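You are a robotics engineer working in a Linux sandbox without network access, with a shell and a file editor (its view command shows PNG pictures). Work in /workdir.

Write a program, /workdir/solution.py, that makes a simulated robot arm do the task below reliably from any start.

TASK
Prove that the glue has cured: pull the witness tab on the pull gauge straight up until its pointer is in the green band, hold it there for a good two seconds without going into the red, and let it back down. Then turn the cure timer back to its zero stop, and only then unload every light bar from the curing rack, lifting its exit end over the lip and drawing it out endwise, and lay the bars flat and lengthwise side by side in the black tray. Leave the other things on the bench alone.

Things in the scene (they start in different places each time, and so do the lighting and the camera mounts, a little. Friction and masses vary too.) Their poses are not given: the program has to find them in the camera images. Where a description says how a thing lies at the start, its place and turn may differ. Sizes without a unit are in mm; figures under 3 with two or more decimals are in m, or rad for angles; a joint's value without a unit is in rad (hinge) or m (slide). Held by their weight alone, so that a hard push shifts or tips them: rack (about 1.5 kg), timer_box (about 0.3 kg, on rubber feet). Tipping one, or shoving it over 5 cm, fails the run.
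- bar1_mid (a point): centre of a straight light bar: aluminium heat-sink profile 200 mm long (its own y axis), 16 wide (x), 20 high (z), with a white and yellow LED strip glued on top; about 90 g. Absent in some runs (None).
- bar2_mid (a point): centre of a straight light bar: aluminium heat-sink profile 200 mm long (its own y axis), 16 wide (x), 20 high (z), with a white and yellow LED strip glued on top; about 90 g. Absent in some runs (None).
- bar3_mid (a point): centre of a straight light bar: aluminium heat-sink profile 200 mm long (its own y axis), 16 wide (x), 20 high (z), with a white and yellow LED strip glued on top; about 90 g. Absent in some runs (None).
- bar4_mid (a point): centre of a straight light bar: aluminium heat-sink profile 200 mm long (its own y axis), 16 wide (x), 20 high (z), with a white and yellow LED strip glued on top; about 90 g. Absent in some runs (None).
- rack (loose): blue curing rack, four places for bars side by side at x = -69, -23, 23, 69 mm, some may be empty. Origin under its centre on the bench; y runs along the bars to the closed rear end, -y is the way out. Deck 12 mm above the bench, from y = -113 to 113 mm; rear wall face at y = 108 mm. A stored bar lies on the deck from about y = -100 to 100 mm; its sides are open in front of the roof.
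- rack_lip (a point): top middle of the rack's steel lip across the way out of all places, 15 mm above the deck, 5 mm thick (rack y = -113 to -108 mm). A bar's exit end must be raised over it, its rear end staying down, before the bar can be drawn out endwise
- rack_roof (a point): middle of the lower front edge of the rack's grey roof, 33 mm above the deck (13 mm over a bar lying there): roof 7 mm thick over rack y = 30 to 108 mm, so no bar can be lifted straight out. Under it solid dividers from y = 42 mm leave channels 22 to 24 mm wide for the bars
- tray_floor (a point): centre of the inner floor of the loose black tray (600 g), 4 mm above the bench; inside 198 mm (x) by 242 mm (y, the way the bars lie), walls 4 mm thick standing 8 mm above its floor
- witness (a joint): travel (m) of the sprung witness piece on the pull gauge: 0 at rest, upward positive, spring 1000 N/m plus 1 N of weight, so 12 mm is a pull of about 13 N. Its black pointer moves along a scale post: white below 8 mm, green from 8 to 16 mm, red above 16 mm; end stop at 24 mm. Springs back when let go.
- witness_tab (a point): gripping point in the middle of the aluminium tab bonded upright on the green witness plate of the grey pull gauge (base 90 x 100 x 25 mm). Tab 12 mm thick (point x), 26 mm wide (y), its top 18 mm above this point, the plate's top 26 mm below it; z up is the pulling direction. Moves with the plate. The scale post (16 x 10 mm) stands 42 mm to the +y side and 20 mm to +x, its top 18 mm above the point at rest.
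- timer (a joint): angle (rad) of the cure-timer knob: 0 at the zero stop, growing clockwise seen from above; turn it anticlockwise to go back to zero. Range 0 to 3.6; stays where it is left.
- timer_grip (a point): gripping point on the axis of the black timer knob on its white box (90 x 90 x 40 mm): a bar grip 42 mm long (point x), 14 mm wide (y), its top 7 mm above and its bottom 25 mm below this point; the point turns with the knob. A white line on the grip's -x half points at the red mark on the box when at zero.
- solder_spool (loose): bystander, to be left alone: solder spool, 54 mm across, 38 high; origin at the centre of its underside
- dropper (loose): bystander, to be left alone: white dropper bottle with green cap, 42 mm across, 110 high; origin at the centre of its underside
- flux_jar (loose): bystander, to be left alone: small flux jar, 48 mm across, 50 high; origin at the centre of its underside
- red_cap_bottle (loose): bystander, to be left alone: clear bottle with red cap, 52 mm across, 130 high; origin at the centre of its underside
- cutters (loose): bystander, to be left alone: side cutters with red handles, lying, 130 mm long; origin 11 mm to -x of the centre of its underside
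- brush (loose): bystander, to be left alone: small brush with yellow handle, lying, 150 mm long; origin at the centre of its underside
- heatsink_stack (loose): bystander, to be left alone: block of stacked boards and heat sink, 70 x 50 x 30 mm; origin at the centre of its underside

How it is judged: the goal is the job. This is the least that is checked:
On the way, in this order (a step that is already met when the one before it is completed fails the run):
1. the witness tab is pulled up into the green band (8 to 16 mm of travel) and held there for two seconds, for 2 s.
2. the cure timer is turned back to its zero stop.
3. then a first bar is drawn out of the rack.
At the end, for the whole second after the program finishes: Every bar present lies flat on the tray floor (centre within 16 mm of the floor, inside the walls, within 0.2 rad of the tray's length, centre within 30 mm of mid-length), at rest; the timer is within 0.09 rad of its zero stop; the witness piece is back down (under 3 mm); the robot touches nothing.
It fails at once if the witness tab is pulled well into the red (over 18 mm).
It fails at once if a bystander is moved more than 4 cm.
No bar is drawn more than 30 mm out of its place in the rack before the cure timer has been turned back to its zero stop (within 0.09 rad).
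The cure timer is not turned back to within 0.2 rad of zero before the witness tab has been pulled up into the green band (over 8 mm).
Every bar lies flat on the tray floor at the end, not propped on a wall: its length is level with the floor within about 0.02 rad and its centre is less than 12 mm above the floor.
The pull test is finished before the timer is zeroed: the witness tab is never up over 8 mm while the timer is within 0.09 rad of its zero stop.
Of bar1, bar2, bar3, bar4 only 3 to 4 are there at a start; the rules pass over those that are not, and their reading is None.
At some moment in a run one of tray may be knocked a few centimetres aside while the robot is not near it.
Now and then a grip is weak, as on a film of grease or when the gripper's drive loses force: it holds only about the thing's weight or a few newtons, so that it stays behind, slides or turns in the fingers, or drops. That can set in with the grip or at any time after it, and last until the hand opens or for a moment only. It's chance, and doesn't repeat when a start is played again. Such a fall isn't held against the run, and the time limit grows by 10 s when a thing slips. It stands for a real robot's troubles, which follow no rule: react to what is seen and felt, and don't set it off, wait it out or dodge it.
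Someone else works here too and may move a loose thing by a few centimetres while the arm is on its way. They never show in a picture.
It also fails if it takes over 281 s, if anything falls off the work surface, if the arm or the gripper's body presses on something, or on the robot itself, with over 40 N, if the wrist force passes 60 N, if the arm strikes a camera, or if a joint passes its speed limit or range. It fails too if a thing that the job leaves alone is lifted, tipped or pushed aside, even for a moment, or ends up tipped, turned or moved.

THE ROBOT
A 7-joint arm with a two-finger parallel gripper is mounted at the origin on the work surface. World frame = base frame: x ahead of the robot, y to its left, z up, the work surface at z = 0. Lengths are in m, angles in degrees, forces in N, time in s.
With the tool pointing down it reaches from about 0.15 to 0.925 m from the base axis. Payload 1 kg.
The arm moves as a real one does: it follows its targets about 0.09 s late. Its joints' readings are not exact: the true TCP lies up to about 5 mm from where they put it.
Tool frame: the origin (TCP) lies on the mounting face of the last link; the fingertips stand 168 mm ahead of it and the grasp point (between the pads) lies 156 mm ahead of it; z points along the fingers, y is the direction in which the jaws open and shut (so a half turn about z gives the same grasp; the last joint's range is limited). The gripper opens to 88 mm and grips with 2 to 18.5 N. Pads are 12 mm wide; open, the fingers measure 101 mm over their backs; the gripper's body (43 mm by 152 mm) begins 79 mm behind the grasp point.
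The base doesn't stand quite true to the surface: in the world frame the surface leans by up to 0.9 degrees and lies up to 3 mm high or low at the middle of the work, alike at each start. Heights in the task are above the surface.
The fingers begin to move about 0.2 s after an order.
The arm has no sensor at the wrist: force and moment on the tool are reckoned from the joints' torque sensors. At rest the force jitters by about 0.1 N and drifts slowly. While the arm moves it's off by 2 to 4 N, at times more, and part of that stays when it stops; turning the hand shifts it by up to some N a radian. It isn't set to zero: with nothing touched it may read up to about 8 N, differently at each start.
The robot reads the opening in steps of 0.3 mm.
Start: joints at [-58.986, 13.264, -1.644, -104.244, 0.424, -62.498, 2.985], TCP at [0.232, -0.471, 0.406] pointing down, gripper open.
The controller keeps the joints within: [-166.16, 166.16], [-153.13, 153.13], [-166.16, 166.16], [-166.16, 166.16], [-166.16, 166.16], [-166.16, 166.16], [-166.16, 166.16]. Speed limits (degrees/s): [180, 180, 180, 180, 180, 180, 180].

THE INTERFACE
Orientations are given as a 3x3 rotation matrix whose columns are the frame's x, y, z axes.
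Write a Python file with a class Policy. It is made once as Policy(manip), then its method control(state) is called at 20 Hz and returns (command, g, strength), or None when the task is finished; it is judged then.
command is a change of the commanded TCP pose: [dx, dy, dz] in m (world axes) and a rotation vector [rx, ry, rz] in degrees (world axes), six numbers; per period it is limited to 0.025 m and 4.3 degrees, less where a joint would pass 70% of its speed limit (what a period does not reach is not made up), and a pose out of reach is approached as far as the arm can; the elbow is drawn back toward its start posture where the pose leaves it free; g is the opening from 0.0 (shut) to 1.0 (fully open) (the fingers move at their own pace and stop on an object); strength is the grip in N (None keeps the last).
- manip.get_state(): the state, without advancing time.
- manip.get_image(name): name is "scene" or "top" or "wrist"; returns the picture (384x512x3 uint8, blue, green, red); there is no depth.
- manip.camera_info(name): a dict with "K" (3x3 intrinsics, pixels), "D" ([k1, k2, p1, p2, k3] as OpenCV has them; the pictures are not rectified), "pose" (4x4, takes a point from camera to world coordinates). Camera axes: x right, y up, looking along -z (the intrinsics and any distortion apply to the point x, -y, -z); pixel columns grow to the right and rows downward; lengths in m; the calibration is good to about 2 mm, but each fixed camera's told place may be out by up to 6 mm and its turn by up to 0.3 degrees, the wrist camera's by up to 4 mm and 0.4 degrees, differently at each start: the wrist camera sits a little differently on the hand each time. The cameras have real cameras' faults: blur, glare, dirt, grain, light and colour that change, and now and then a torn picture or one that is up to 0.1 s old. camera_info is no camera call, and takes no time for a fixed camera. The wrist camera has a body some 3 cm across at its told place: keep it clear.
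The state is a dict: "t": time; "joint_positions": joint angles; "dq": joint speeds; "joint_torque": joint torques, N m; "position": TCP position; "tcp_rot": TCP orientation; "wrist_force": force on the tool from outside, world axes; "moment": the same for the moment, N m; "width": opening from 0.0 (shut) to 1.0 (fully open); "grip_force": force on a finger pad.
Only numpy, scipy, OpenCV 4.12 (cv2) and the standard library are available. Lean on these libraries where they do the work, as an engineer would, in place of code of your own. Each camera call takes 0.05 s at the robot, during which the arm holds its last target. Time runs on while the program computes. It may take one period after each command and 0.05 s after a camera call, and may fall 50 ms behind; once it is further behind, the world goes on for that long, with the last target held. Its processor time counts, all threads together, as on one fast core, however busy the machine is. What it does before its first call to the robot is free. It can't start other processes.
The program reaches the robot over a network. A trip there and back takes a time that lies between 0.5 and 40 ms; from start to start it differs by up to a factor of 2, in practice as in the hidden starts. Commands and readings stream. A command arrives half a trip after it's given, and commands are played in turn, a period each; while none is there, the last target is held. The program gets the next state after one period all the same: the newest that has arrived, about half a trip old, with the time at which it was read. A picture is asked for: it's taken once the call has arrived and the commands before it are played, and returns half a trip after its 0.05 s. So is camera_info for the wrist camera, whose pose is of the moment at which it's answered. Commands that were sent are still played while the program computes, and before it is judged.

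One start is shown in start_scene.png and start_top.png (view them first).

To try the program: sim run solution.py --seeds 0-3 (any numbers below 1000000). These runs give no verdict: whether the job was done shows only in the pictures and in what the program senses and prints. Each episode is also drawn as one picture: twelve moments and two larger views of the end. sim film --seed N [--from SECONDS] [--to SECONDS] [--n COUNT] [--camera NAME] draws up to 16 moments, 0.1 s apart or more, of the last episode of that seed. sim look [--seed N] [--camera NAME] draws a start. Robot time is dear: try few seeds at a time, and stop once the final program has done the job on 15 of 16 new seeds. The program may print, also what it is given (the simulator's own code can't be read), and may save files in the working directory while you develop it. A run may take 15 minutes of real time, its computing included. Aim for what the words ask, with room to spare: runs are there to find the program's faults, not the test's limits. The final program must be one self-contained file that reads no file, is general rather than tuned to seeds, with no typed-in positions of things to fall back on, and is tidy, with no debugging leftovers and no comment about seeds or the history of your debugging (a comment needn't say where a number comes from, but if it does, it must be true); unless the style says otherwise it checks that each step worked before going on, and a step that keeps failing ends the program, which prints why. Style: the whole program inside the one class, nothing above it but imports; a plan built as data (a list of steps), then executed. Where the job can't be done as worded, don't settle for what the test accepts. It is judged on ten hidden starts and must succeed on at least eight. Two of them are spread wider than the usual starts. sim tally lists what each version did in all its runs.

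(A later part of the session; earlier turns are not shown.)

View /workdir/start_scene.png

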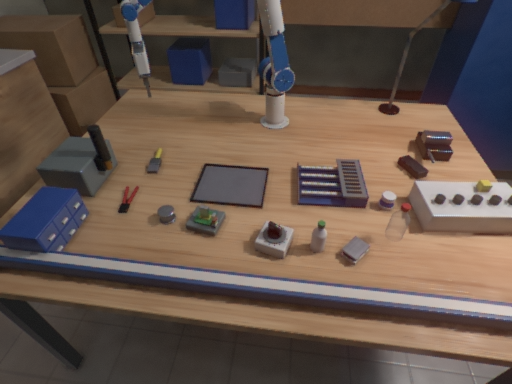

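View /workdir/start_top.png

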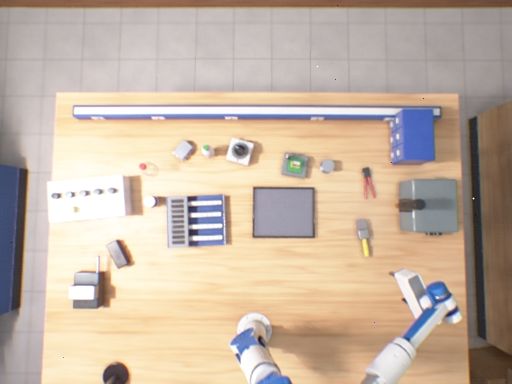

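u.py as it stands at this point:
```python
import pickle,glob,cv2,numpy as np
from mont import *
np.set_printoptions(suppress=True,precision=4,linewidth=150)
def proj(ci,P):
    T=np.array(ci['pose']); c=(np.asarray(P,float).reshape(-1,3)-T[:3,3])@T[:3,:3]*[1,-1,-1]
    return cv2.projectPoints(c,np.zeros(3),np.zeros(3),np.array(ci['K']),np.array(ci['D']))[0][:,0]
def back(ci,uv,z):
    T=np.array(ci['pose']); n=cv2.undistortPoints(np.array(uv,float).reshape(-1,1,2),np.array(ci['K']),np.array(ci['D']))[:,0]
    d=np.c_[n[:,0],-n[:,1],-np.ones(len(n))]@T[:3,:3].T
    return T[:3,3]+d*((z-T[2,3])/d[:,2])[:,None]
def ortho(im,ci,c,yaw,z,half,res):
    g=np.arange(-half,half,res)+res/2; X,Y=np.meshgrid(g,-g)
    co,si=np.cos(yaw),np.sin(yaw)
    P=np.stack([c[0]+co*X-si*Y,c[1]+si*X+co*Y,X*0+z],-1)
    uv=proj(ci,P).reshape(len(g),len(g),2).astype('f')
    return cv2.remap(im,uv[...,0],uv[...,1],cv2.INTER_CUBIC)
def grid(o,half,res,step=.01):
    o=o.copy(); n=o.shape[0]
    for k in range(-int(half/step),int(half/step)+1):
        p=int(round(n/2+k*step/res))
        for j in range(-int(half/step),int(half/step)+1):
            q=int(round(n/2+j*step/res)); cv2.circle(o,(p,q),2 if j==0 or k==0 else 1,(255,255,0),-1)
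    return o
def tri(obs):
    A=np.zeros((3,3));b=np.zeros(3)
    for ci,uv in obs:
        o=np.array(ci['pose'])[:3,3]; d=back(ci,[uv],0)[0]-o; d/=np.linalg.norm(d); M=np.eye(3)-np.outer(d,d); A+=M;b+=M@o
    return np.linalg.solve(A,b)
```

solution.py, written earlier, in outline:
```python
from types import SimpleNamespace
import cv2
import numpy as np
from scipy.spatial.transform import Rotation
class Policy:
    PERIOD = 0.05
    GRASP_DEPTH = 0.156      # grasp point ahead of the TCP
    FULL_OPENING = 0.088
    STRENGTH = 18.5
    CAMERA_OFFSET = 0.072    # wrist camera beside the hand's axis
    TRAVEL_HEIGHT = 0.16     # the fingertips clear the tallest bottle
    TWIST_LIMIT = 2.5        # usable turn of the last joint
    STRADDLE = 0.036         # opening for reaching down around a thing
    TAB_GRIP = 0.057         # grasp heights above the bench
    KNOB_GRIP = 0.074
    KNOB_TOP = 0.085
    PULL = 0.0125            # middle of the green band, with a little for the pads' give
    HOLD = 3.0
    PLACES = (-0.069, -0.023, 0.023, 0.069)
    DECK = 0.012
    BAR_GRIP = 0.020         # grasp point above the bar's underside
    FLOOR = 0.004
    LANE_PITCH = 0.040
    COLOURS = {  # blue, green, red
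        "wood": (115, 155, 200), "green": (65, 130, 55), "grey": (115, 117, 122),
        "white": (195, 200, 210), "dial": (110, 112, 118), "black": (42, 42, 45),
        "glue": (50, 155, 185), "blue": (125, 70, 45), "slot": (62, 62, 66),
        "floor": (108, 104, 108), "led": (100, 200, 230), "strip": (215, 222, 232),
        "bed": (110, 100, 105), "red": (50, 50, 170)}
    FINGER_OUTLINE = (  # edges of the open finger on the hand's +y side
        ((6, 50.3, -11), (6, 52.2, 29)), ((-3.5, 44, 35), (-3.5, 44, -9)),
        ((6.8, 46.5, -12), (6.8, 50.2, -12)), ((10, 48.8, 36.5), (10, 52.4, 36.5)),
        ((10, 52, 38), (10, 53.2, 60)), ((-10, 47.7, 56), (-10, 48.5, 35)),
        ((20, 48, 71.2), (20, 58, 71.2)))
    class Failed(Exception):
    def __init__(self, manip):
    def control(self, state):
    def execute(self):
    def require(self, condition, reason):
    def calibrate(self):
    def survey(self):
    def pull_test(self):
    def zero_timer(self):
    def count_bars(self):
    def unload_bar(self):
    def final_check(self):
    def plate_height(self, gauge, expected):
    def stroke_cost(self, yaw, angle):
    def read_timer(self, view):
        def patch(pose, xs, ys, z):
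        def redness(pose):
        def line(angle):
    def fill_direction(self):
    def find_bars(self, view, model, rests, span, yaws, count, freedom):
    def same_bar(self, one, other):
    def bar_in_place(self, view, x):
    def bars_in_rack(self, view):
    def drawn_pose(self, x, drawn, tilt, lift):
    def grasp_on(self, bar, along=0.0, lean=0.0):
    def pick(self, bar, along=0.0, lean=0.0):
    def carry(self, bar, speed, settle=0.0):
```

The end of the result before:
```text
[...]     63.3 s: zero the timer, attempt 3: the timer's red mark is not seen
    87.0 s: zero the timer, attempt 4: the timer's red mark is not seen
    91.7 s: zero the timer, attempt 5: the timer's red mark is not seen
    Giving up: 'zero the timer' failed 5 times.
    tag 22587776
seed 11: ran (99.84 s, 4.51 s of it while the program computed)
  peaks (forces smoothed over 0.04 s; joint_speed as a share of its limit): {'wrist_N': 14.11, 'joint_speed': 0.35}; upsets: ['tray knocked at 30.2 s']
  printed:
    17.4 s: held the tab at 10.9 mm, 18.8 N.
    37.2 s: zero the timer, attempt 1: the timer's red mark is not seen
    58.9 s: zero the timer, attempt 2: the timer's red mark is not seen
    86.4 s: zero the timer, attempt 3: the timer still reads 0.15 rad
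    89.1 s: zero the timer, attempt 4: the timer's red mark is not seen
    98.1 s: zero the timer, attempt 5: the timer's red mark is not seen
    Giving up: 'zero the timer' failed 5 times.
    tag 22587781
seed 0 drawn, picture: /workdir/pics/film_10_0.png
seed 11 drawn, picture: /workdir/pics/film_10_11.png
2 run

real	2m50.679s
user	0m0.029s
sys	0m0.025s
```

```bash
cd /workdir; cat > show.py <<'E'
from u import *; import sys
from solution import *
def load(tag): return pickle.load(open(f'd/r_{tag}.pkl','rb'))
def mk(x):
    P=Policy(SimpleNamespace(get_state=lambda:x['st'],get_image=lambda n:x['im'],camera_info=lambda n:x['ci'])); P.things=dict(x['things']); P.mount_fix=x['fix']; P.grip=x['grip']; return P
if __name__=='__main__':
  rec,log=load(sys.argv[1]); t0,t1=float(sys.argv[2]),float(sys.argv[3]); ims=[]
  for i,x in enumerate(rec):
    if not t0<=x['st']['t']<=t1 or x['n']!='wrist': continue
    P=mk(x); v=P.look(); o=cv2.resize((v.image*(.75+.25*v.clear[...,None])).clip(0,230).astype('u1')[:330],None,fx=1.25,fy=1.25); s=''
    for k in {f[0] for f in x['fits']}-{'fing'}:
        fs=sorted([f for f in x['fits'] if f[0]==k],key=lambda f:-f[2]); s+=f' {k}:'+','.join(f'{f[2]:.2f}' for f in fs[:6])+str((fs[0][1][:3,3]*1e3).round(1))+f'{np.degrees(P.yaw(fs[0][1])):.1f}'
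        for f in ([f for f in fs if f[2]>.62] if 'bar' in k else fs[:1]):
            for a,b in (P.project(v,P.apply(f[1],P.models[k].edges[:,:3]))+.5)*1.25:
                if 0<=a<640 and 0<=b<412: o[int(b),int(a)]=(255,255,0)
    print(i,round(x['st']['t'],1),x['who'],s); cv2.putText(o,f"{i} {x['st']['t']:.1f} {x['who'][-40:]}",(5,405),0,.5,(0,255,255),1); ims.append(o)
  mont(ims[:15],'m.png',3)
E
cat > tr.py <<'E'
from show import *
rec,log=load(sys.argv[1]); t0,t1=float(sys.argv[2]),float(sys.argv[3]); k=int(sys.argv[4]); P=mk(rec[0])
for st,T,w in log[::k]:
    if t0<=st['t']<=t1:
        P.state=st; H=P.hand(); print(f"{st['t']:.2f}",(T[:3,3]*1e3).round(1),((H-T)[:3,3]*1e3).round(1),f"{np.degrees(P.yaw(H)):.1f}",'F',st['wrist_force'].round(1),'M',st['moment'].round(2),f"w{st['width']*88:.1f} g{st['grip_force']:.1f}",w[-40:])
E
python3 show.py 22587776 0 50; python3 tr.py 22587776 9 36 4
```

View /workdir/m.png

```text
0 0.3 calibrate 
2 5.2 pull_test/overlook/look  gauge:0.76,0.75,0.39[670.3  45.8  11. ]-7.6
3 7.9 pull_test/line_up/look  gauge:0.76,0.74,0.42,0.41[669.6  48.8  10.9]-8.0
4 11.6 pull_test/plate_height/look  plate:0.83[669.5  48.3   7. ]-7.9
5 13.5 pull_test/plate_height/look  plate:0.74[670.   48.6  21.2]-8.3
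6 16.5 pull_test/plate_height/look  plate:0.76[670.   48.6  21.5]-8.3
7 18.3 pull_test/plate_height/look  plate:0.67[668.5  48.3   5.2]-8.1
8 21.7 zero_timer/overlook/look  timer:0.93,0.51,0.43[ 666.6 -130.1   -2.3]-14.8 knob:1.00[ 666.6 -130.    -2.3]-99.7
9 24.6 zero_timer/line_up/look  timer:0.88,0.88,0.47,0.44[ 666.1 -131.7   -2.4]-14.9 knob:0.94[ 666.  -131.7   -2.4]-99.6
10 31.9 zero_timer/line_up/look  timer:0.92,0.92,0.57,0.39[ 665.3 -131.    -2.5]-31.8
11 32.9 zero_timer/line_up/look  timer:0.89,0.89,0.49,0.41[ 665.4 -131.1   -2.6]-31.8 knob:0.94[ 665.1 -131.1   -2.6]-26.8
12 33.9 zero_timer/line_up/look  timer:0.88,0.88,0.54,0.44[ 665.  -131.2   -2.7]58.4 knob:0.94[ 664.9 -131.3   -2.7]-26.5
13 41.3 zero_timer/line_up/look  timer:0.93,0.91,0.91,0.29[ 664.5 -131.8   -2.7]59.9 knob:0.94[ 664.5 -131.8   -2.7]46.8
14 41.9 zero_timer/line_up/look  timer:0.89,0.89,0.52,0.31[ 664.3 -131.7   -2.7]59.9 knob:0.94[ 664.4 -131.7   -2.7]46.2
15 47.6 zero_timer/line_up/look  timer:0.89,0.89,0.47,0.29[ 664.1 -131.4   -2.7]59.9
9.04 [669.8  47.8 118.3] [ 2.4 -1.4 17.4] 82.3 F [-2.5 -4.4 -2.9] M [-0.83  0.31  0.24] w36.0 g0.0 pull_test/take/move
9.24 [669.6  48.8 106.9] [ 0.2 -0.5  5. ] 82.1 F [-2.2 -3.7 -2.4] M [-0.67  0.27  0.2 ] w36.0 g0.0 pull_test/take/move/wait
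9.44 [669.6  48.8 105.1] [-0.6 -0.1  1.1] 82.0 F [-1.4 -3.4 -2.4] M [-0.63  0.1   0.19] w36.0 g0.0 pull_test/take/move
9.64 [669.6  48.8 100.2] [-0.2 -0.2  3.9] 82.0 F [-1.7 -4.2 -2.5] M [-0.76  0.19  0.23] w36.0 g0.0 pull_test/take/move
9.84 [669.6  48.8  95.4] [ 0.4 -0.1  3.9] 82.0 F [-1.6 -4.6 -1.9] M [-0.8   0.18  0.22] w36.0 g0.0 pull_test/take/move
10.04 [669.6  48.8  90.5] [ 1.  -0.1  4.3] 82.0 F [-3.  -4.5 -2. ] M [-0.81  0.38  0.26] w36.0 g0.0 pull_test/take/move
10.24 [669.6  48.8  85.6] [ 0.5 -0.1  3.9] 82.0 F [-1.3 -4.  -2.2] M [-0.7   0.13  0.2 ] w36.0 g0.0 pull_test/take/move
10.44 [669.6  48.8  80.7] [ 0.3 -0.1  3.8] 82.0 F [-1.7 -3.4 -2.4] M [-0.67  0.17  0.19] w36.0 g0.0 pull_test/take/move
10.64 [669.6  48.8  75.9] [ 0.2 -0.1  3.7] 82.0 F [-1.6 -4.  -2.4] M [-0.72  0.13  0.22] w36.0 g0.0 pull_test/take/move
10.84 [669.6  48.8  71. ] [ 0.2 -0.1  3.7] 82.0 F [-1.9 -3.3 -1.5] M [-0.59  0.27  0.18] w36.0 g0.0 pull_test/take/move
11.04 [669.6  48.8  67.9] [ 0.2 -0.1  1.9] 82.0 F [-1.8 -3.5 -3. ] M [-0.67  0.17  0.2 ] w36.0 g0.0 pull_test/take/jaws/wait
11.24 [669.6  48.8  67.9] [-0.2 -0.2  0.1] 82.0 F [-2.3 -3.9 -3.8] M [-0.74  0.26  0.22] w36.0 g0.0 pull_test/take/jaws/wait
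11.44 [669.6  48.8  67.9] [-0.4 -0.2  0.1] 82.0 F [-2.1 -3.7 -3.3] M [-0.72  0.04  0.16] w11.9 g18.5 pull_test/take/jaws/wait
11.71 [669.6  48.8  67.9] [-0.4 -0.2  0.1] 82.0 F [-3.2 -3.8 -3.6] M [-0.75  0.31  0.16] w11.9 g18.5 pull_test/felt
11.91 [669.6  48.8  68.8] [-0.4 -0.2 -0.8] 82.0 F [-3.5 -4.  -3.9] M [-0.77  0.35  0.15] w11.9 g18.5 pull_test/move
12.11 [669.6  48.8  71.2] [-0.4 -0.2 -2.6] 82.0 F [-2.5 -4.  -6.2] M [-0.78  0.15  0.16] w11.9 g18.5 pull_test/move
12.31 [669.6  48.8  73.6] [-0.4 -0.2 -3.1] 82.0 F [-2.5 -3.4 -9.2] M [-0.7   0.03  0.12] w11.9 g18.5 pull_test/move
12.51 [669.6  48.8  76. ] [-0.4 -0.3 -2.7] 82.0 F [ -0.6  -3.5 -12.4] M [-0.75 -0.24  0.12] w11.9 g18.5 pull_test/move
12.71 [669.6  48.8  78.3] [-0.4 -0.3 -2.6] 82.0 F [  0.3  -3.5 -15.1] M [-0.76 -0.45  0.11] w11.9 g18.5 pull_test/move
12.91 [669.6  48.8  80.4] [-0.4 -0.3 -2.2] 82.0 F [  1.1  -4.1 -17.4] M [-0.83 -0.61  0.13] w11.9 g18.5 pull_test/move
13.11 [669.6  48.8  80.4] [-0.4 -0.3 -0.6] 82.0 F [  1.8  -4.4 -18.8] M [-0.91 -0.72  0.13] w11.9 g18.5 pull_test/move/wait
13.31 [669.6  48.8  80.4] [-0.4 -0.3 -0.3] 82.0 F [  1.2  -4.8 -19.1] M [-0.99 -0.59  0.14] w11.9 g18.5 pull_test/felt
13.57 [669.6  48.8  80.4] [-0.4 -0.3 -0.1] 82.0 F [  0.2  -4.9 -19.3] M [-0.95 -0.4   0.15] w11.9 g18.5 pull_test/felt
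13.78 [669.6  48.8  80.4] [-0.4 -0.3  0.1] 82.0 F [ -0.2  -4.9 -19.5] M [-0.99 -0.34  0.15] w11.9 g18.5 pull_test/felt
13.97 [669.6  48.8  80.4] [-0.4 -0.3  0.2] 82.0 F [ -1.1  -4.9 -19.3] M [-0.99 -0.2   0.15] w11.9 g18.5 pull_test/felt
14.18 [669.6  48.8  80.4] [-0.4 -0.3  0.4] 82.0 F [ -1.5  -4.8 -19.6] M [-0.98 -0.08  0.15] w11.9 g18.5 pull_test/felt
14.38 [669.6  48.8  80.4] [-0.4 -0.3  0.5] 82.0 F [ -2.1  -5.  -19.6] M [-1.02  0.02  0.15] w11.9 g18.5 pull_test/felt
14.57 [669.6  48.8  80.4] [-0.4 -0.3  0.7] 82.0 F [ -2.3  -5.3 -19.7] M [-1.06  0.08  0.17] w11.9 g18.5 pull_test/felt
14.78 [669.6  48.8  80.4] [-0.4 -0.3  0.7] 82.0 F [ -2.6  -5.3 -20. ] M [-1.08  0.14  0.14] w11.9 g18.5 pull_test/felt
14.97 [669.6  48.8  80.4] [-0.4 -0.3  0.3] 82.0 F [ -3.2  -5.5 -19.3] M [-1.1   0.25  0.16] w11.9 g18.5 pull_test/felt
15.18 [669.6  48.8  80.4] [-0.4 -0.3  0.2] 82.0 F [ -3.9  -5.7 -18.8] M [-1.14  0.41  0.16] w11.9 g18.5 pull_test/felt
15.38 [669.6  48.8  80.4] [-0.4 -0.3  0.2] 82.0 F [ -4.3  -5.9 -18.9] M [-1.15  0.49  0.16] w11.9 g18.5 pull_test/felt
15.57 [669.6  48.8  80.4] [-0.3 -0.3  0.1] 82.0 F [ -4.9  -6.1 -18.5] M [-1.18  0.56  0.16] w11.9 g18.5 pull_test/felt
15.78 [669.6  48.8  80.4] [-0.3 -0.3  0.1] 82.0 F [ -5.3  -6.  -19. ] M [-1.17  0.64  0.16] w11.9 g18.5 pull_test/felt
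15.97 [669.6  48.8  80.4] [-0.3 -0.3  0.1] 82.0 F [ -5.8  -5.9 -18.8] M [-1.18  0.73  0.17] w11.9 g18.5 pull_test/felt
16.18 [669.6  48.8  80.4] [-0.3 -0.3  0.1] 82.0 F [ -6.2  -6.2 -18.7] M [-1.2   0.81  0.17] w11.9 g18.5 pull_test/felt
16.38 [669.6  48.8  80.4] [-0.3 -0.3  0.1] 82.0 F [ -6.7  -6.4 -19. ] M [-1.22  0.9   0.17] w11.9 g18.5 pull_test/felt
16.63 [669.6  48.8  79.5] [-0.3 -0.3  1. ] 82.0 F [ -6.7  -6.3 -18.7] M [-1.2   0.9   0.18] w11.9 g18.5 pull_test/move
16.83 [669.6  48.8  77.2] [-0.3 -0.3  2.2] 82.0 F [ -8.3  -6.1 -17.1] M [-1.18  1.21  0.15] w11.9 g18.5 pull_test/move
17.03 [669.6  48.8  74.8] [-0.2 -0.3  2.8] 82.0 F [ -9.9  -6.6 -13.7] M [-1.24  1.6   0.18] w11.9 g18.5 pull_test/move
17.23 [669.6  48.8  72.4] [-0.2 -0.2  3.4] 82.0 F [-11.   -6.6 -11.3] M [-1.2   1.8   0.16] w11.9 g18.5 pull_test/move
17.43 [669.6  48.8  70. ] [-0.2 -0.2  3.9] 82.0 F [-11.8  -7.1  -9.9] M [-1.29  1.96  0.21] w11.9 g18.5 pull_test/move
17.63 [669.6  48.8  67.9] [-0.2 -0.2  4.1] 82.0 F [-13.5  -7.2  -9.4] M [-1.36  2.22  0.23] w11.9 g18.5 pull_test/move
17.83 [669.6  48.8  67.9] [-0.2 -0.2  3.1] 82.0 F [-14.5  -6.4  -8. ] M [-1.23  2.41  0.21] w11.9 g18.5 pull_test/jaws/wait
18.03 [669.6  48.8  67.9] [7.9 1.2 6.7] 82.0 F [-2.  -4.  -3.8] M [-0.79  0.21  0.22] w30.3 g0.0 pull_test/jaws/wait
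18.23 [669.6  48.8  67.9] [5.7 1.  5.5] 82.0 F [-1.6 -4.4 -4.1] M [-0.8   0.11  0.23] w36.0 g0.0 pull_test/jaws/wait
18.50 [669.6  48.8  78.7] [ 1.1  0.7 -8.9] 82.0 F [-0.3 -4.7 -2.7] M [-0.85 -0.09  0.21] w36.0 g0.0 pull_test/rise/move
18.70 [669.6  48.8 113. ] [ -1.7   0.3 -26.7] 82.0 F [-2.2 -4.2 -7.3] M [-0.84  0.07  0.23] w36.0 g0.0 pull_test/rise/move
18.90 [669.6  48.8 138.2] [  0.4  -0.  -14.2] 82.0 F [-0.5 -4.3 -6.5] M [-0.88 -0.21  0.21] w36.0 g0.0 pull_test/rise/move
19.10 [669.6  48.8 146.3] [ 0.4 -0.2 -5. ] 82.0 F [-0.8 -3.8 -6.1] M [-0.8  -0.11  0.19] w36.0 g0.0 zero_timer/overlook/travel/move
19.30 [669.6  48.8 156.2] [-0.2 -0.2 -7.2] 82.0 F [-2.4 -3.3 -7. ] M [-0.7   0.06  0.2 ] w46.3 g0.0 zero_timer/overlook/travel/move
19.50 [668.4  46.1 160. ] [ 1.5  2.5 -0.7] 82.0 F [-1.7 -3.3 -6.3] M [-0.69 -0.02  0.17] w81.7 g0.0 zero_timer/overlook/travel/move
19.70 [661.2  29.9 160. ] [ 6.8 13.6  1.1] 78.3 F [-1.5 -2.4 -4.3] M [-0.51  0.11  0.16] w87.9 g0.0 zero_timer/overlook/travel/move
19.90 [650.1   4.8 160. ] [ 9.  17.8  0.9] 66.9 F [-1.1 -1.1 -3.9] M [-0.33  0.01  0.07] w87.9 g0.0 zero_timer/overlook/travel/move
20.10 [639.  -20.3 160. ] [ 9.  17.3  1. ] 52.6 F [-2.4 -0.6 -4.3] M [-0.26  0.26  0.12] w87.9 g0.0 zero_timer/overlook/travel/move
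20.30 [627.9 -45.4 160. ] [ 9.  17.5  1. ] 38.4 F [-2.4  0.9 -3.6] M [-0.    0.32  0.09] w87.9 g0.0 zero_timer/overlook/travel/move
20.50 [616.7 -70.5 160. ] [ 9.2 18.8  0.9] 24.2 F [-1.8  1.5 -4.8] M [0.02 0.31 0.08] w87.9 g0.0 zero_timer/overlook/travel/move
20.70 [605.6 -95.6 160. ] [ 9.3 18.9  0.9] 10.0 F [-1.7  3.  -4.4] M [0.28 0.31 0.1 ] w87.9 g0.0 zero_timer/overlook/travel/move
20.90 [ 598.5 -111.8  160. ] [ 5.9 10.9  0.9] -3.4 F [-2.3  3.  -5.6] M [0.29 0.5  0.17] w87.9 g0.0 zero_timer/overlook/travel/move
21.10 [ 597.3 -114.5  156.7] [1.6 1.  4.3] -10.2 F [-1.3  3.6 -4.2] M [0.4  0.28 0.13] w87.9 g0.0 zero_timer/overlook/travel/move
21.30 [ 597.3 -114.5  150. ] [ 0.7 -0.5  6.2] -10.9 F [-2.4  3.1 -2.8] M [0.38 0.48 0.17] w87.9 g0.0 zero_timer/overlook/travel/move
21.50 [ 597.3 -114.5  150. ] [ 0.2 -0.2  0.9] -10.8 F [-1.6  3.1 -3.1] M [0.4  0.33 0.12] w87.9 g0.0 zero_timer/overlook/travel/move/wait
21.70 [ 597.3 -114.5  151.7] [ 0.2 -0.3 -2.2] -10.8 F [-1.5  2.7 -3.9] M [0.33 0.31 0.12] w87.9 g0.0 zero_timer/line_up/travel/move
22.06 [ 597.3 -114.5  158.3] [-0.4 -0.3 -5.1] -10.9 F [-1.6  2.7 -5.3] M [0.21 0.4  0.13] w87.9 g0.0 zero_timer/line_up/travel/move
22.26 [ 599.7 -115.   160. ] [-2.4  0.2 -0. ] -11.2 F [-2.5  2.4 -6.4] M [0.13 0.58 0.17] w87.9 g0.0 zero_timer/line_up/travel/move
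22.46 [ 608.4 -117.   160. ] [-6.3  2.   1.8] -16.7 F [-2.6  2.7 -4.7] M [0.24 0.57 0.16] w87.9 g0.0 zero_timer/line_up/travel/move
22.66 [ 619.5 -119.5  160. ] [-7.4  1.6  1.7] -29.4 F [-2.7  2.3 -4.5] M [0.23 0.62 0.15] w87.9 g0.0 zero_timer/line_up/travel/move
22.86 [ 630.6 -122.   160. ] [-7.4  1.6  1.6] -43.6 F [-1.6  3.9 -4.4] M [0.55 0.49 0.18] w87.9 g0.0 zero_timer/line_up/travel/move
23.06 [ 641.6 -124.5  160. ] [-7.5  1.6  1.5] -57.8 F [-0.9  2.2 -4.3] M [0.34 0.33 0.13] w87.9 g0.0 zero_timer/line_up/travel/move
23.26 [ 652.7 -127.   160. ] [-7.5  1.5  1.5] -72.1 F [-0.4  3.9 -4.3] M [0.65 0.28 0.19] w87.9 g0.0 zero_timer/line_up/travel/move
23.46 [ 662.6 -129.2  160. ] [-6.4  1.3  1.4] -86.2 F [ 1.2  3.4 -3.5] M [ 0.61 -0.02  0.18] w87.9 g0.0 zero_timer/line_up/travel/move
23.66 [ 666.6 -130.1  160. ] [-1.8  0.6  1.3] -96.7 F [ 1.4  1.  -4.5] M [ 0.22 -0.02  0.05] w87.9 g0.0 zero_timer/line_up/travel/move
23.86 [ 666.6 -130.1  147.9] [ 1.  -0.7 11.9] -99.6 F [ 2.3  1.2 -4.4] M [ 0.31 -0.2   0.1 ] w87.9 g0.0 zero_timer/line_up/travel/move
24.06 [ 666.6 -130.1  131.8] [ 0.5 -0.3 12.5] -99.7 F [ 4.1  1.1 -4.4] M [ 0.28 -0.52  0.13] w87.9 g0.0 zero_timer/line_up/travel/move
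24.26 [ 666.6 -130.1  127.7] [-0.3 -0.3  1.3] -99.7 F [ 4.7  1.5 -3. ] M [ 0.33 -0.69  0.17] w87.9 g0.0 zero_timer/line_up/travel/move/wait
24.46 [ 666.6 -130.1  127.7] [-0.1 -0.5 -1.1] -99.7 F [ 3.9  0.5 -2.6] M [ 0.15 -0.59  0.11] w87.9 g0.0 zero_timer/line_up/travel/move/wait
24.85 [ 666.6 -130.1  127.7] [ 0.1 -0.7  0.3] -99.7 F [ 3.   1.6 -3.6] M [ 0.37 -0.38  0.13] w87.9 g0.0 zero_timer/take/jaws/wait
25.05 [ 666.6 -130.1  127.7] [ 0.1 -0.3  0.3] -99.7 F [ 3.4  1.3 -3.8] M [ 0.32 -0.4   0.13] w77.9 g0.0 zero_timer/take/jaws/wait
25.25 [ 666.6 -130.1  127.7] [ 0.1 -0.5  0.4] -99.7 F [ 3.3  1.4 -4.1] M [ 0.33 -0.38  0.13] w42.2 g0.0 zero_timer/take/jaws/wait
25.45 [ 666.6 -130.1  127.7] [ 0.  -0.5  0.4] -99.7 F [ 3.4  1.5 -4. ] M [ 0.37 -0.39  0.13] w36.2 g0.0 zero_timer/take/jaws/wait
25.65 [ 666.3 -131.1  113.3] [ 0.8  0.3 13.2] -99.7 F [ 3.5  1.6 -2.9] M [ 0.35 -0.45  0.15] w36.0 g0.0 zero_timer/take/move
25.85 [ 666.1 -131.7  103.6] [-0.  -0.1  5.5] -99.6 F [ 3.1  1.7 -3.1] M [ 0.35 -0.41  0.14] w36.0 g0.0 zero_timer/take/move/wait
26.05 [ 666.1 -131.7  101.7] [-0.1 -0.6  1.4] -99.6 F [ 3.7  1.8 -1.4] M [ 0.33 -0.58  0.15] w36.0 g0.0 zero_timer/take/move
26.25 [ 666.1 -131.7   96.8] [ 0.2 -0.5  3.9] -99.6 F [ 3.4  1.1 -2.4] M [ 0.24 -0.44  0.11] w36.0 g0.0 zero_timer/take/move
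26.45 [ 666.1 -131.7   91.9] [ 0.2 -0.5  4.5] -99.6 F [ 3.   0.7 -2.7] M [ 0.17 -0.4   0.11] w36.0 g0.0 zero_timer/take/move
26.65 [ 666.1 -131.7   87. ] [ 0.1 -0.5  4. ] -99.6 F [ 2.8  0.7 -3.4] M [ 0.21 -0.32  0.09] w36.0 g0.0 zero_timer/take/move
26.85 [ 666.1 -131.7   82.1] [ 0.1 -0.5  3.8] -99.6 F [ 2.8  0.3 -3. ] M [ 0.1  -0.37  0.06] w36.0 g0.0 zero_timer/take/move
27.05 [ 666.1 -131.7   77.1] [ 0.1 -0.5  3.8] -99.6 F [ 3.7  1.4 -3.3] M [ 0.33 -0.51  0.14] w36.0 g0.0 zero_timer/take/move
27.25 [ 666.1 -131.7   72.2] [ 0.1 -0.5  3.7] -99.6 F [ 4.4  2.1 -3.4] M [ 0.46 -0.57  0.18] w36.0 g0.0 zero_timer/take/move
27.45 [ 666.1 -131.7   71.6] [-0.1 -0.4  0.3] -99.6 F [ 4.5  1.8 -2.9] M [ 0.37 -0.69  0.18] w36.0 g0.0 zero_timer/take/jaws/wait
27.65 [ 666.1 -131.7   71.6] [-0.1 -0.5 -0.5] -99.6 F [ 4.1  2.  -2.9] M [ 0.42 -0.57  0.18] w25.9 g0.0 zero_timer/take/jaws/wait
27.85 [ 666.1 -131.7   71.6] [-0.4 -0.4 -0.7] -99.6 F [ 3.2  1.9 -3.5] M [ 0.37 -0.46  0.13] w14.0 g18.4 zero_timer/take/jaws/wait
28.05 [ 666.1 -131.7   71.6] [-0.4 -0.4 -0.7] -98.5 F [ 3.8  2.  -5.2] M [ 0.42 -0.54  0.13] w14.0 g18.4 zero_timer/move
28.25 [ 666.1 -131.7   71.6] [-0.3 -0.2 -0.6] -91.0 F [ 3.3  2.  -6. ] M [ 0.41 -0.39  0.12] w14.0 g18.4 zero_timer/move
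28.45 [ 666.1 -131.7   71.6] [-0.4 -0.4 -0.6] -81.9 F [ 3.3  2.8 -6.3] M [ 0.49 -0.43  0.14] w14.0 g18.4 zero_timer/move
28.65 [ 666.1 -131.7   71.6] [-0.3 -0.6 -0.5] -72.8 F [ 4.1  3.3 -5.2] M [ 0.6  -0.58  0.15] w14.0 g18.4 zero_timer/move
28.85 [ 666.1 -131.7   71.6] [-0.3 -0.7 -0.5] -63.6 F [ 1.3  3.9 -6.3] M [ 0.62 -0.03  0.16] w14.0 g18.4 zero_timer/move
29.05 [ 666.1 -131.7   71.6] [-0.1 -0.7 -0.5] -54.5 F [ 0.8  2.6 -6.2] M [ 0.35 -0.05  0.08] w14.0 g18.4 zero_timer/move
29.25 [ 666.1 -131.7   71.6] [ 0.1 -0.7 -0.5] -45.3 F [ 0.3  2.2 -6.2] M [0.22 0.   0.06] w14.0 g18.4 zero_timer/move
29.45 [ 666.1 -131.7   71.6] [ 0.2 -0.6 -0.5] -36.2 F [-0.2  2.4 -6.3] M [0.25 0.11 0.08] w14.0 g18.4 zero_timer/move
29.65 [ 666.1 -131.7   71.6] [ 0.2 -0.6 -0.4] -28.1 F [-0.6  2.1 -7.1] M [0.18 0.22 0.09] w14.0 g18.4 zero_timer/move
29.85 [ 666.1 -131.7   71.6] [-0.3 -0.1 -0.5] -26.3 F [ 0.2  3.1 -6.1] M [0.34 0.04 0.11] w14.0 g18.4 zero_timer/jaws/wait
30.05 [ 666.1 -131.7   71.6] [-0.  -0.4  0.6] -26.3 F [-0.4  2.9 -4.8] M [0.26 0.23 0.11] w24.1 g0.0 zero_timer/jaws/wait
30.25 [ 666.1 -131.7   71.6] [ 0.3 -0.4  1.4] -26.3 F [-0.9  2.9 -5.1] M [0.33 0.3  0.12] w35.7 g0.0 zero_timer/jaws/wait
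30.45 [ 666.1 -131.7   77.1] [ 0.4 -0.4 -4. ] -26.3 F [-0.3  2.7 -5.1] M [0.3  0.2  0.09] w36.0 g0.0 zero_timer/move
30.65 [ 666.1 -131.7  104.4] [ -0.6  -0.1 -21.7] -26.3 F [-1.2  2.6 -6.6] M [0.21 0.42 0.13] w36.0 g0.0 zero_timer/move
30.85 [ 666.1 -131.7  128.2] [  0.7  -0.5 -14. ] -26.3 F [-0.5  2.2 -5.7] M [0.15 0.31 0.08] w36.0 g0.0 zero_timer/move
31.05 [ 666.1 -131.7  130. ] [ 1.  -0.5  1.3] -26.3 F [-0.6  1.9 -6.4] M [0.07 0.31 0.07] w36.0 g0.0 zero_timer/line_up/travel/move/wait
31.25 [ 666.1 -131.7  130. ] [ 0.1 -0.4  1.3] -26.3 F [ 0.3  1.9 -6.2] M [0.11 0.17 0.06] w46.3 g0.0 zero_timer/line_up/travel/move/wait
31.45 [ 666.1 -131.7  130. ] [ 0.1 -0.4  0.8] -26.3 F [ 0.2  1.9 -5.4] M [0.13 0.17 0.07] w81.7 g0.0 zero_timer/line_up/travel/jaws/wait
31.65 [ 666.1 -131.7  130. ] [ 0.1 -0.4  0.5] -26.3 F [-0.3  1.7 -5.1] M [0.15 0.21 0.09] w87.9 g0.0 zero_timer/line_up/travel/jaws/wait
31.85 [ 666.1 -131.7  130. ] [ 0.1 -0.4  0.4] -26.3 F [-0.2  2.2 -4.8] M [0.15 0.18 0.08] w87.9 g0.0 zero_timer/line_up/travel/move
32.19 [ 665.7 -131.4  129.9] [ 0.5 -0.6  0.4] -28.3 F [-0.5  2.  -4.8] M [0.17 0.24 0.08] w87.9 g0.0 zero_timer/line_up/travel/move
32.39 [ 665.3 -131.1  129.9] [ 0.5 -0.7  0.4] -36.5 F [ 0.3  3.5 -4.7] M [0.43 0.12 0.11] w87.9 g0.0 zero_timer/line_up/travel/move
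32.59 [ 665.3 -131.   129.9] [ 0.2 -0.5  0.4] -42.6 F [ 0.7  1.1 -5.1] M [0.09 0.08 0.02] w87.9 g0.0 zero_timer/line_up/travel/move/wait
32.79 [ 665.3 -131.   129.9] [ 0.2 -0.2  0.4] -43.2 F [ 0.1  1.1 -4. ] M [0.11 0.12 0.04] w87.9 g0.0 zero_timer/line_up/travel/move/wait
33.14 [ 665.3 -131.   129.4] [ 0.3 -0.2  0.8] -43.0 F [ 0.4  1.5 -4.5] M [0.12 0.14 0.04] w87.9 g0.0 zero_timer/line_up/travel/move
33.34 [ 665.3 -131.1  128.1] [ 1.2 -1.3  1.3] -37.9 F [ 0.4  3.  -4.1] M [0.4  0.09 0.1 ] w87.9 g0.0 zero_timer/line_up/travel/move
33.54 [ 665.4 -131.1  127.4] [ 1.  -1.  -0.1] -29.6 F [-1.7  3.2 -4.2] M [0.39 0.41 0.17] w87.9 g0.0 zero_timer/line_up/travel/move
33.74 [ 665.4 -131.1  127.4] [ 0.8 -1.  -0.3] -26.9 F [-1.   2.7 -4.6] M [0.35 0.28 0.12] w87.9 g0.0 zero_timer/line_up/travel/move/wait
33.94 [ 665.4 -131.1  127.4] [ 0.7 -0.2  0.1] -26.7 F [-1.1  1.9 -4.1] M [0.17 0.29 0.1 ] w87.9 g0.0 zero_timer/take/jaws/wait
34.32 [ 665.4 -131.1  127.4] [ 0.2 -0.4  0.5] -26.8 F [-0.6  2.  -4.5] M [0.21 0.25 0.09] w87.9 g0.0 zero_timer/take/jaws/wait
34.52 [ 665.4 -131.1  127.4] [-0.1 -0.3  0.5] -26.8 F [-0.3  1.7 -4.1] M [0.17 0.19 0.07] w60.3 g0.0 zero_timer/take/jaws/wait
34.72 [ 665.4 -131.1  127.4] [-0.4 -0.3  0.5] -26.8 F [-0.3  2.  -3.7] M [0.23 0.14 0.08] w36.7 g0.0 zero_timer/take/jaws/wait
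34.92 [ 665.3 -131.1  122.6] [ 0.1 -0.3  5.8] -26.8 F [-0.3  1.9 -4.2] M [0.18 0.19 0.07] w36.0 g0.0 zero_timer/take/move
35.12 [ 665.  -131.2  104.9] [ 2.1 -0.6 13.7] -26.6 F [-0.4  2.4 -3.3] M [0.31 0.22 0.11] w36.0 g0.0 zero_timer/take/move
35.32 [ 665.  -131.2  103.3] [-0.2 -0.3 -0.3] -26.5 F [-1.4  2.3 -3.1] M [0.31 0.33 0.12] w36.0 g0.0 zero_timer/take/move/wait
35.52 [ 665.  -131.2   99. ] [ 0.4 -0.4  3.8] -26.5 F [-1.4  1.8 -3.2] M [0.2 0.3 0.1] w36.0 g0.0 zero_timer/take/move
35.72 [ 665.  -131.2   94.1] [ 0.5 -0.4  4.2] -26.5 F [-1.7  2.3 -2.5] M [0.31 0.34 0.14] w36.0 g0.0 zero_timer/take/move
35.92 [ 665.  -131.2   89.1] [ 0.3 -0.4  3.8] -26.5 F [-2.   1.7 -1.8] M [0.2  0.38 0.12] w36.0 g0.0 zero_timer/take/move
```

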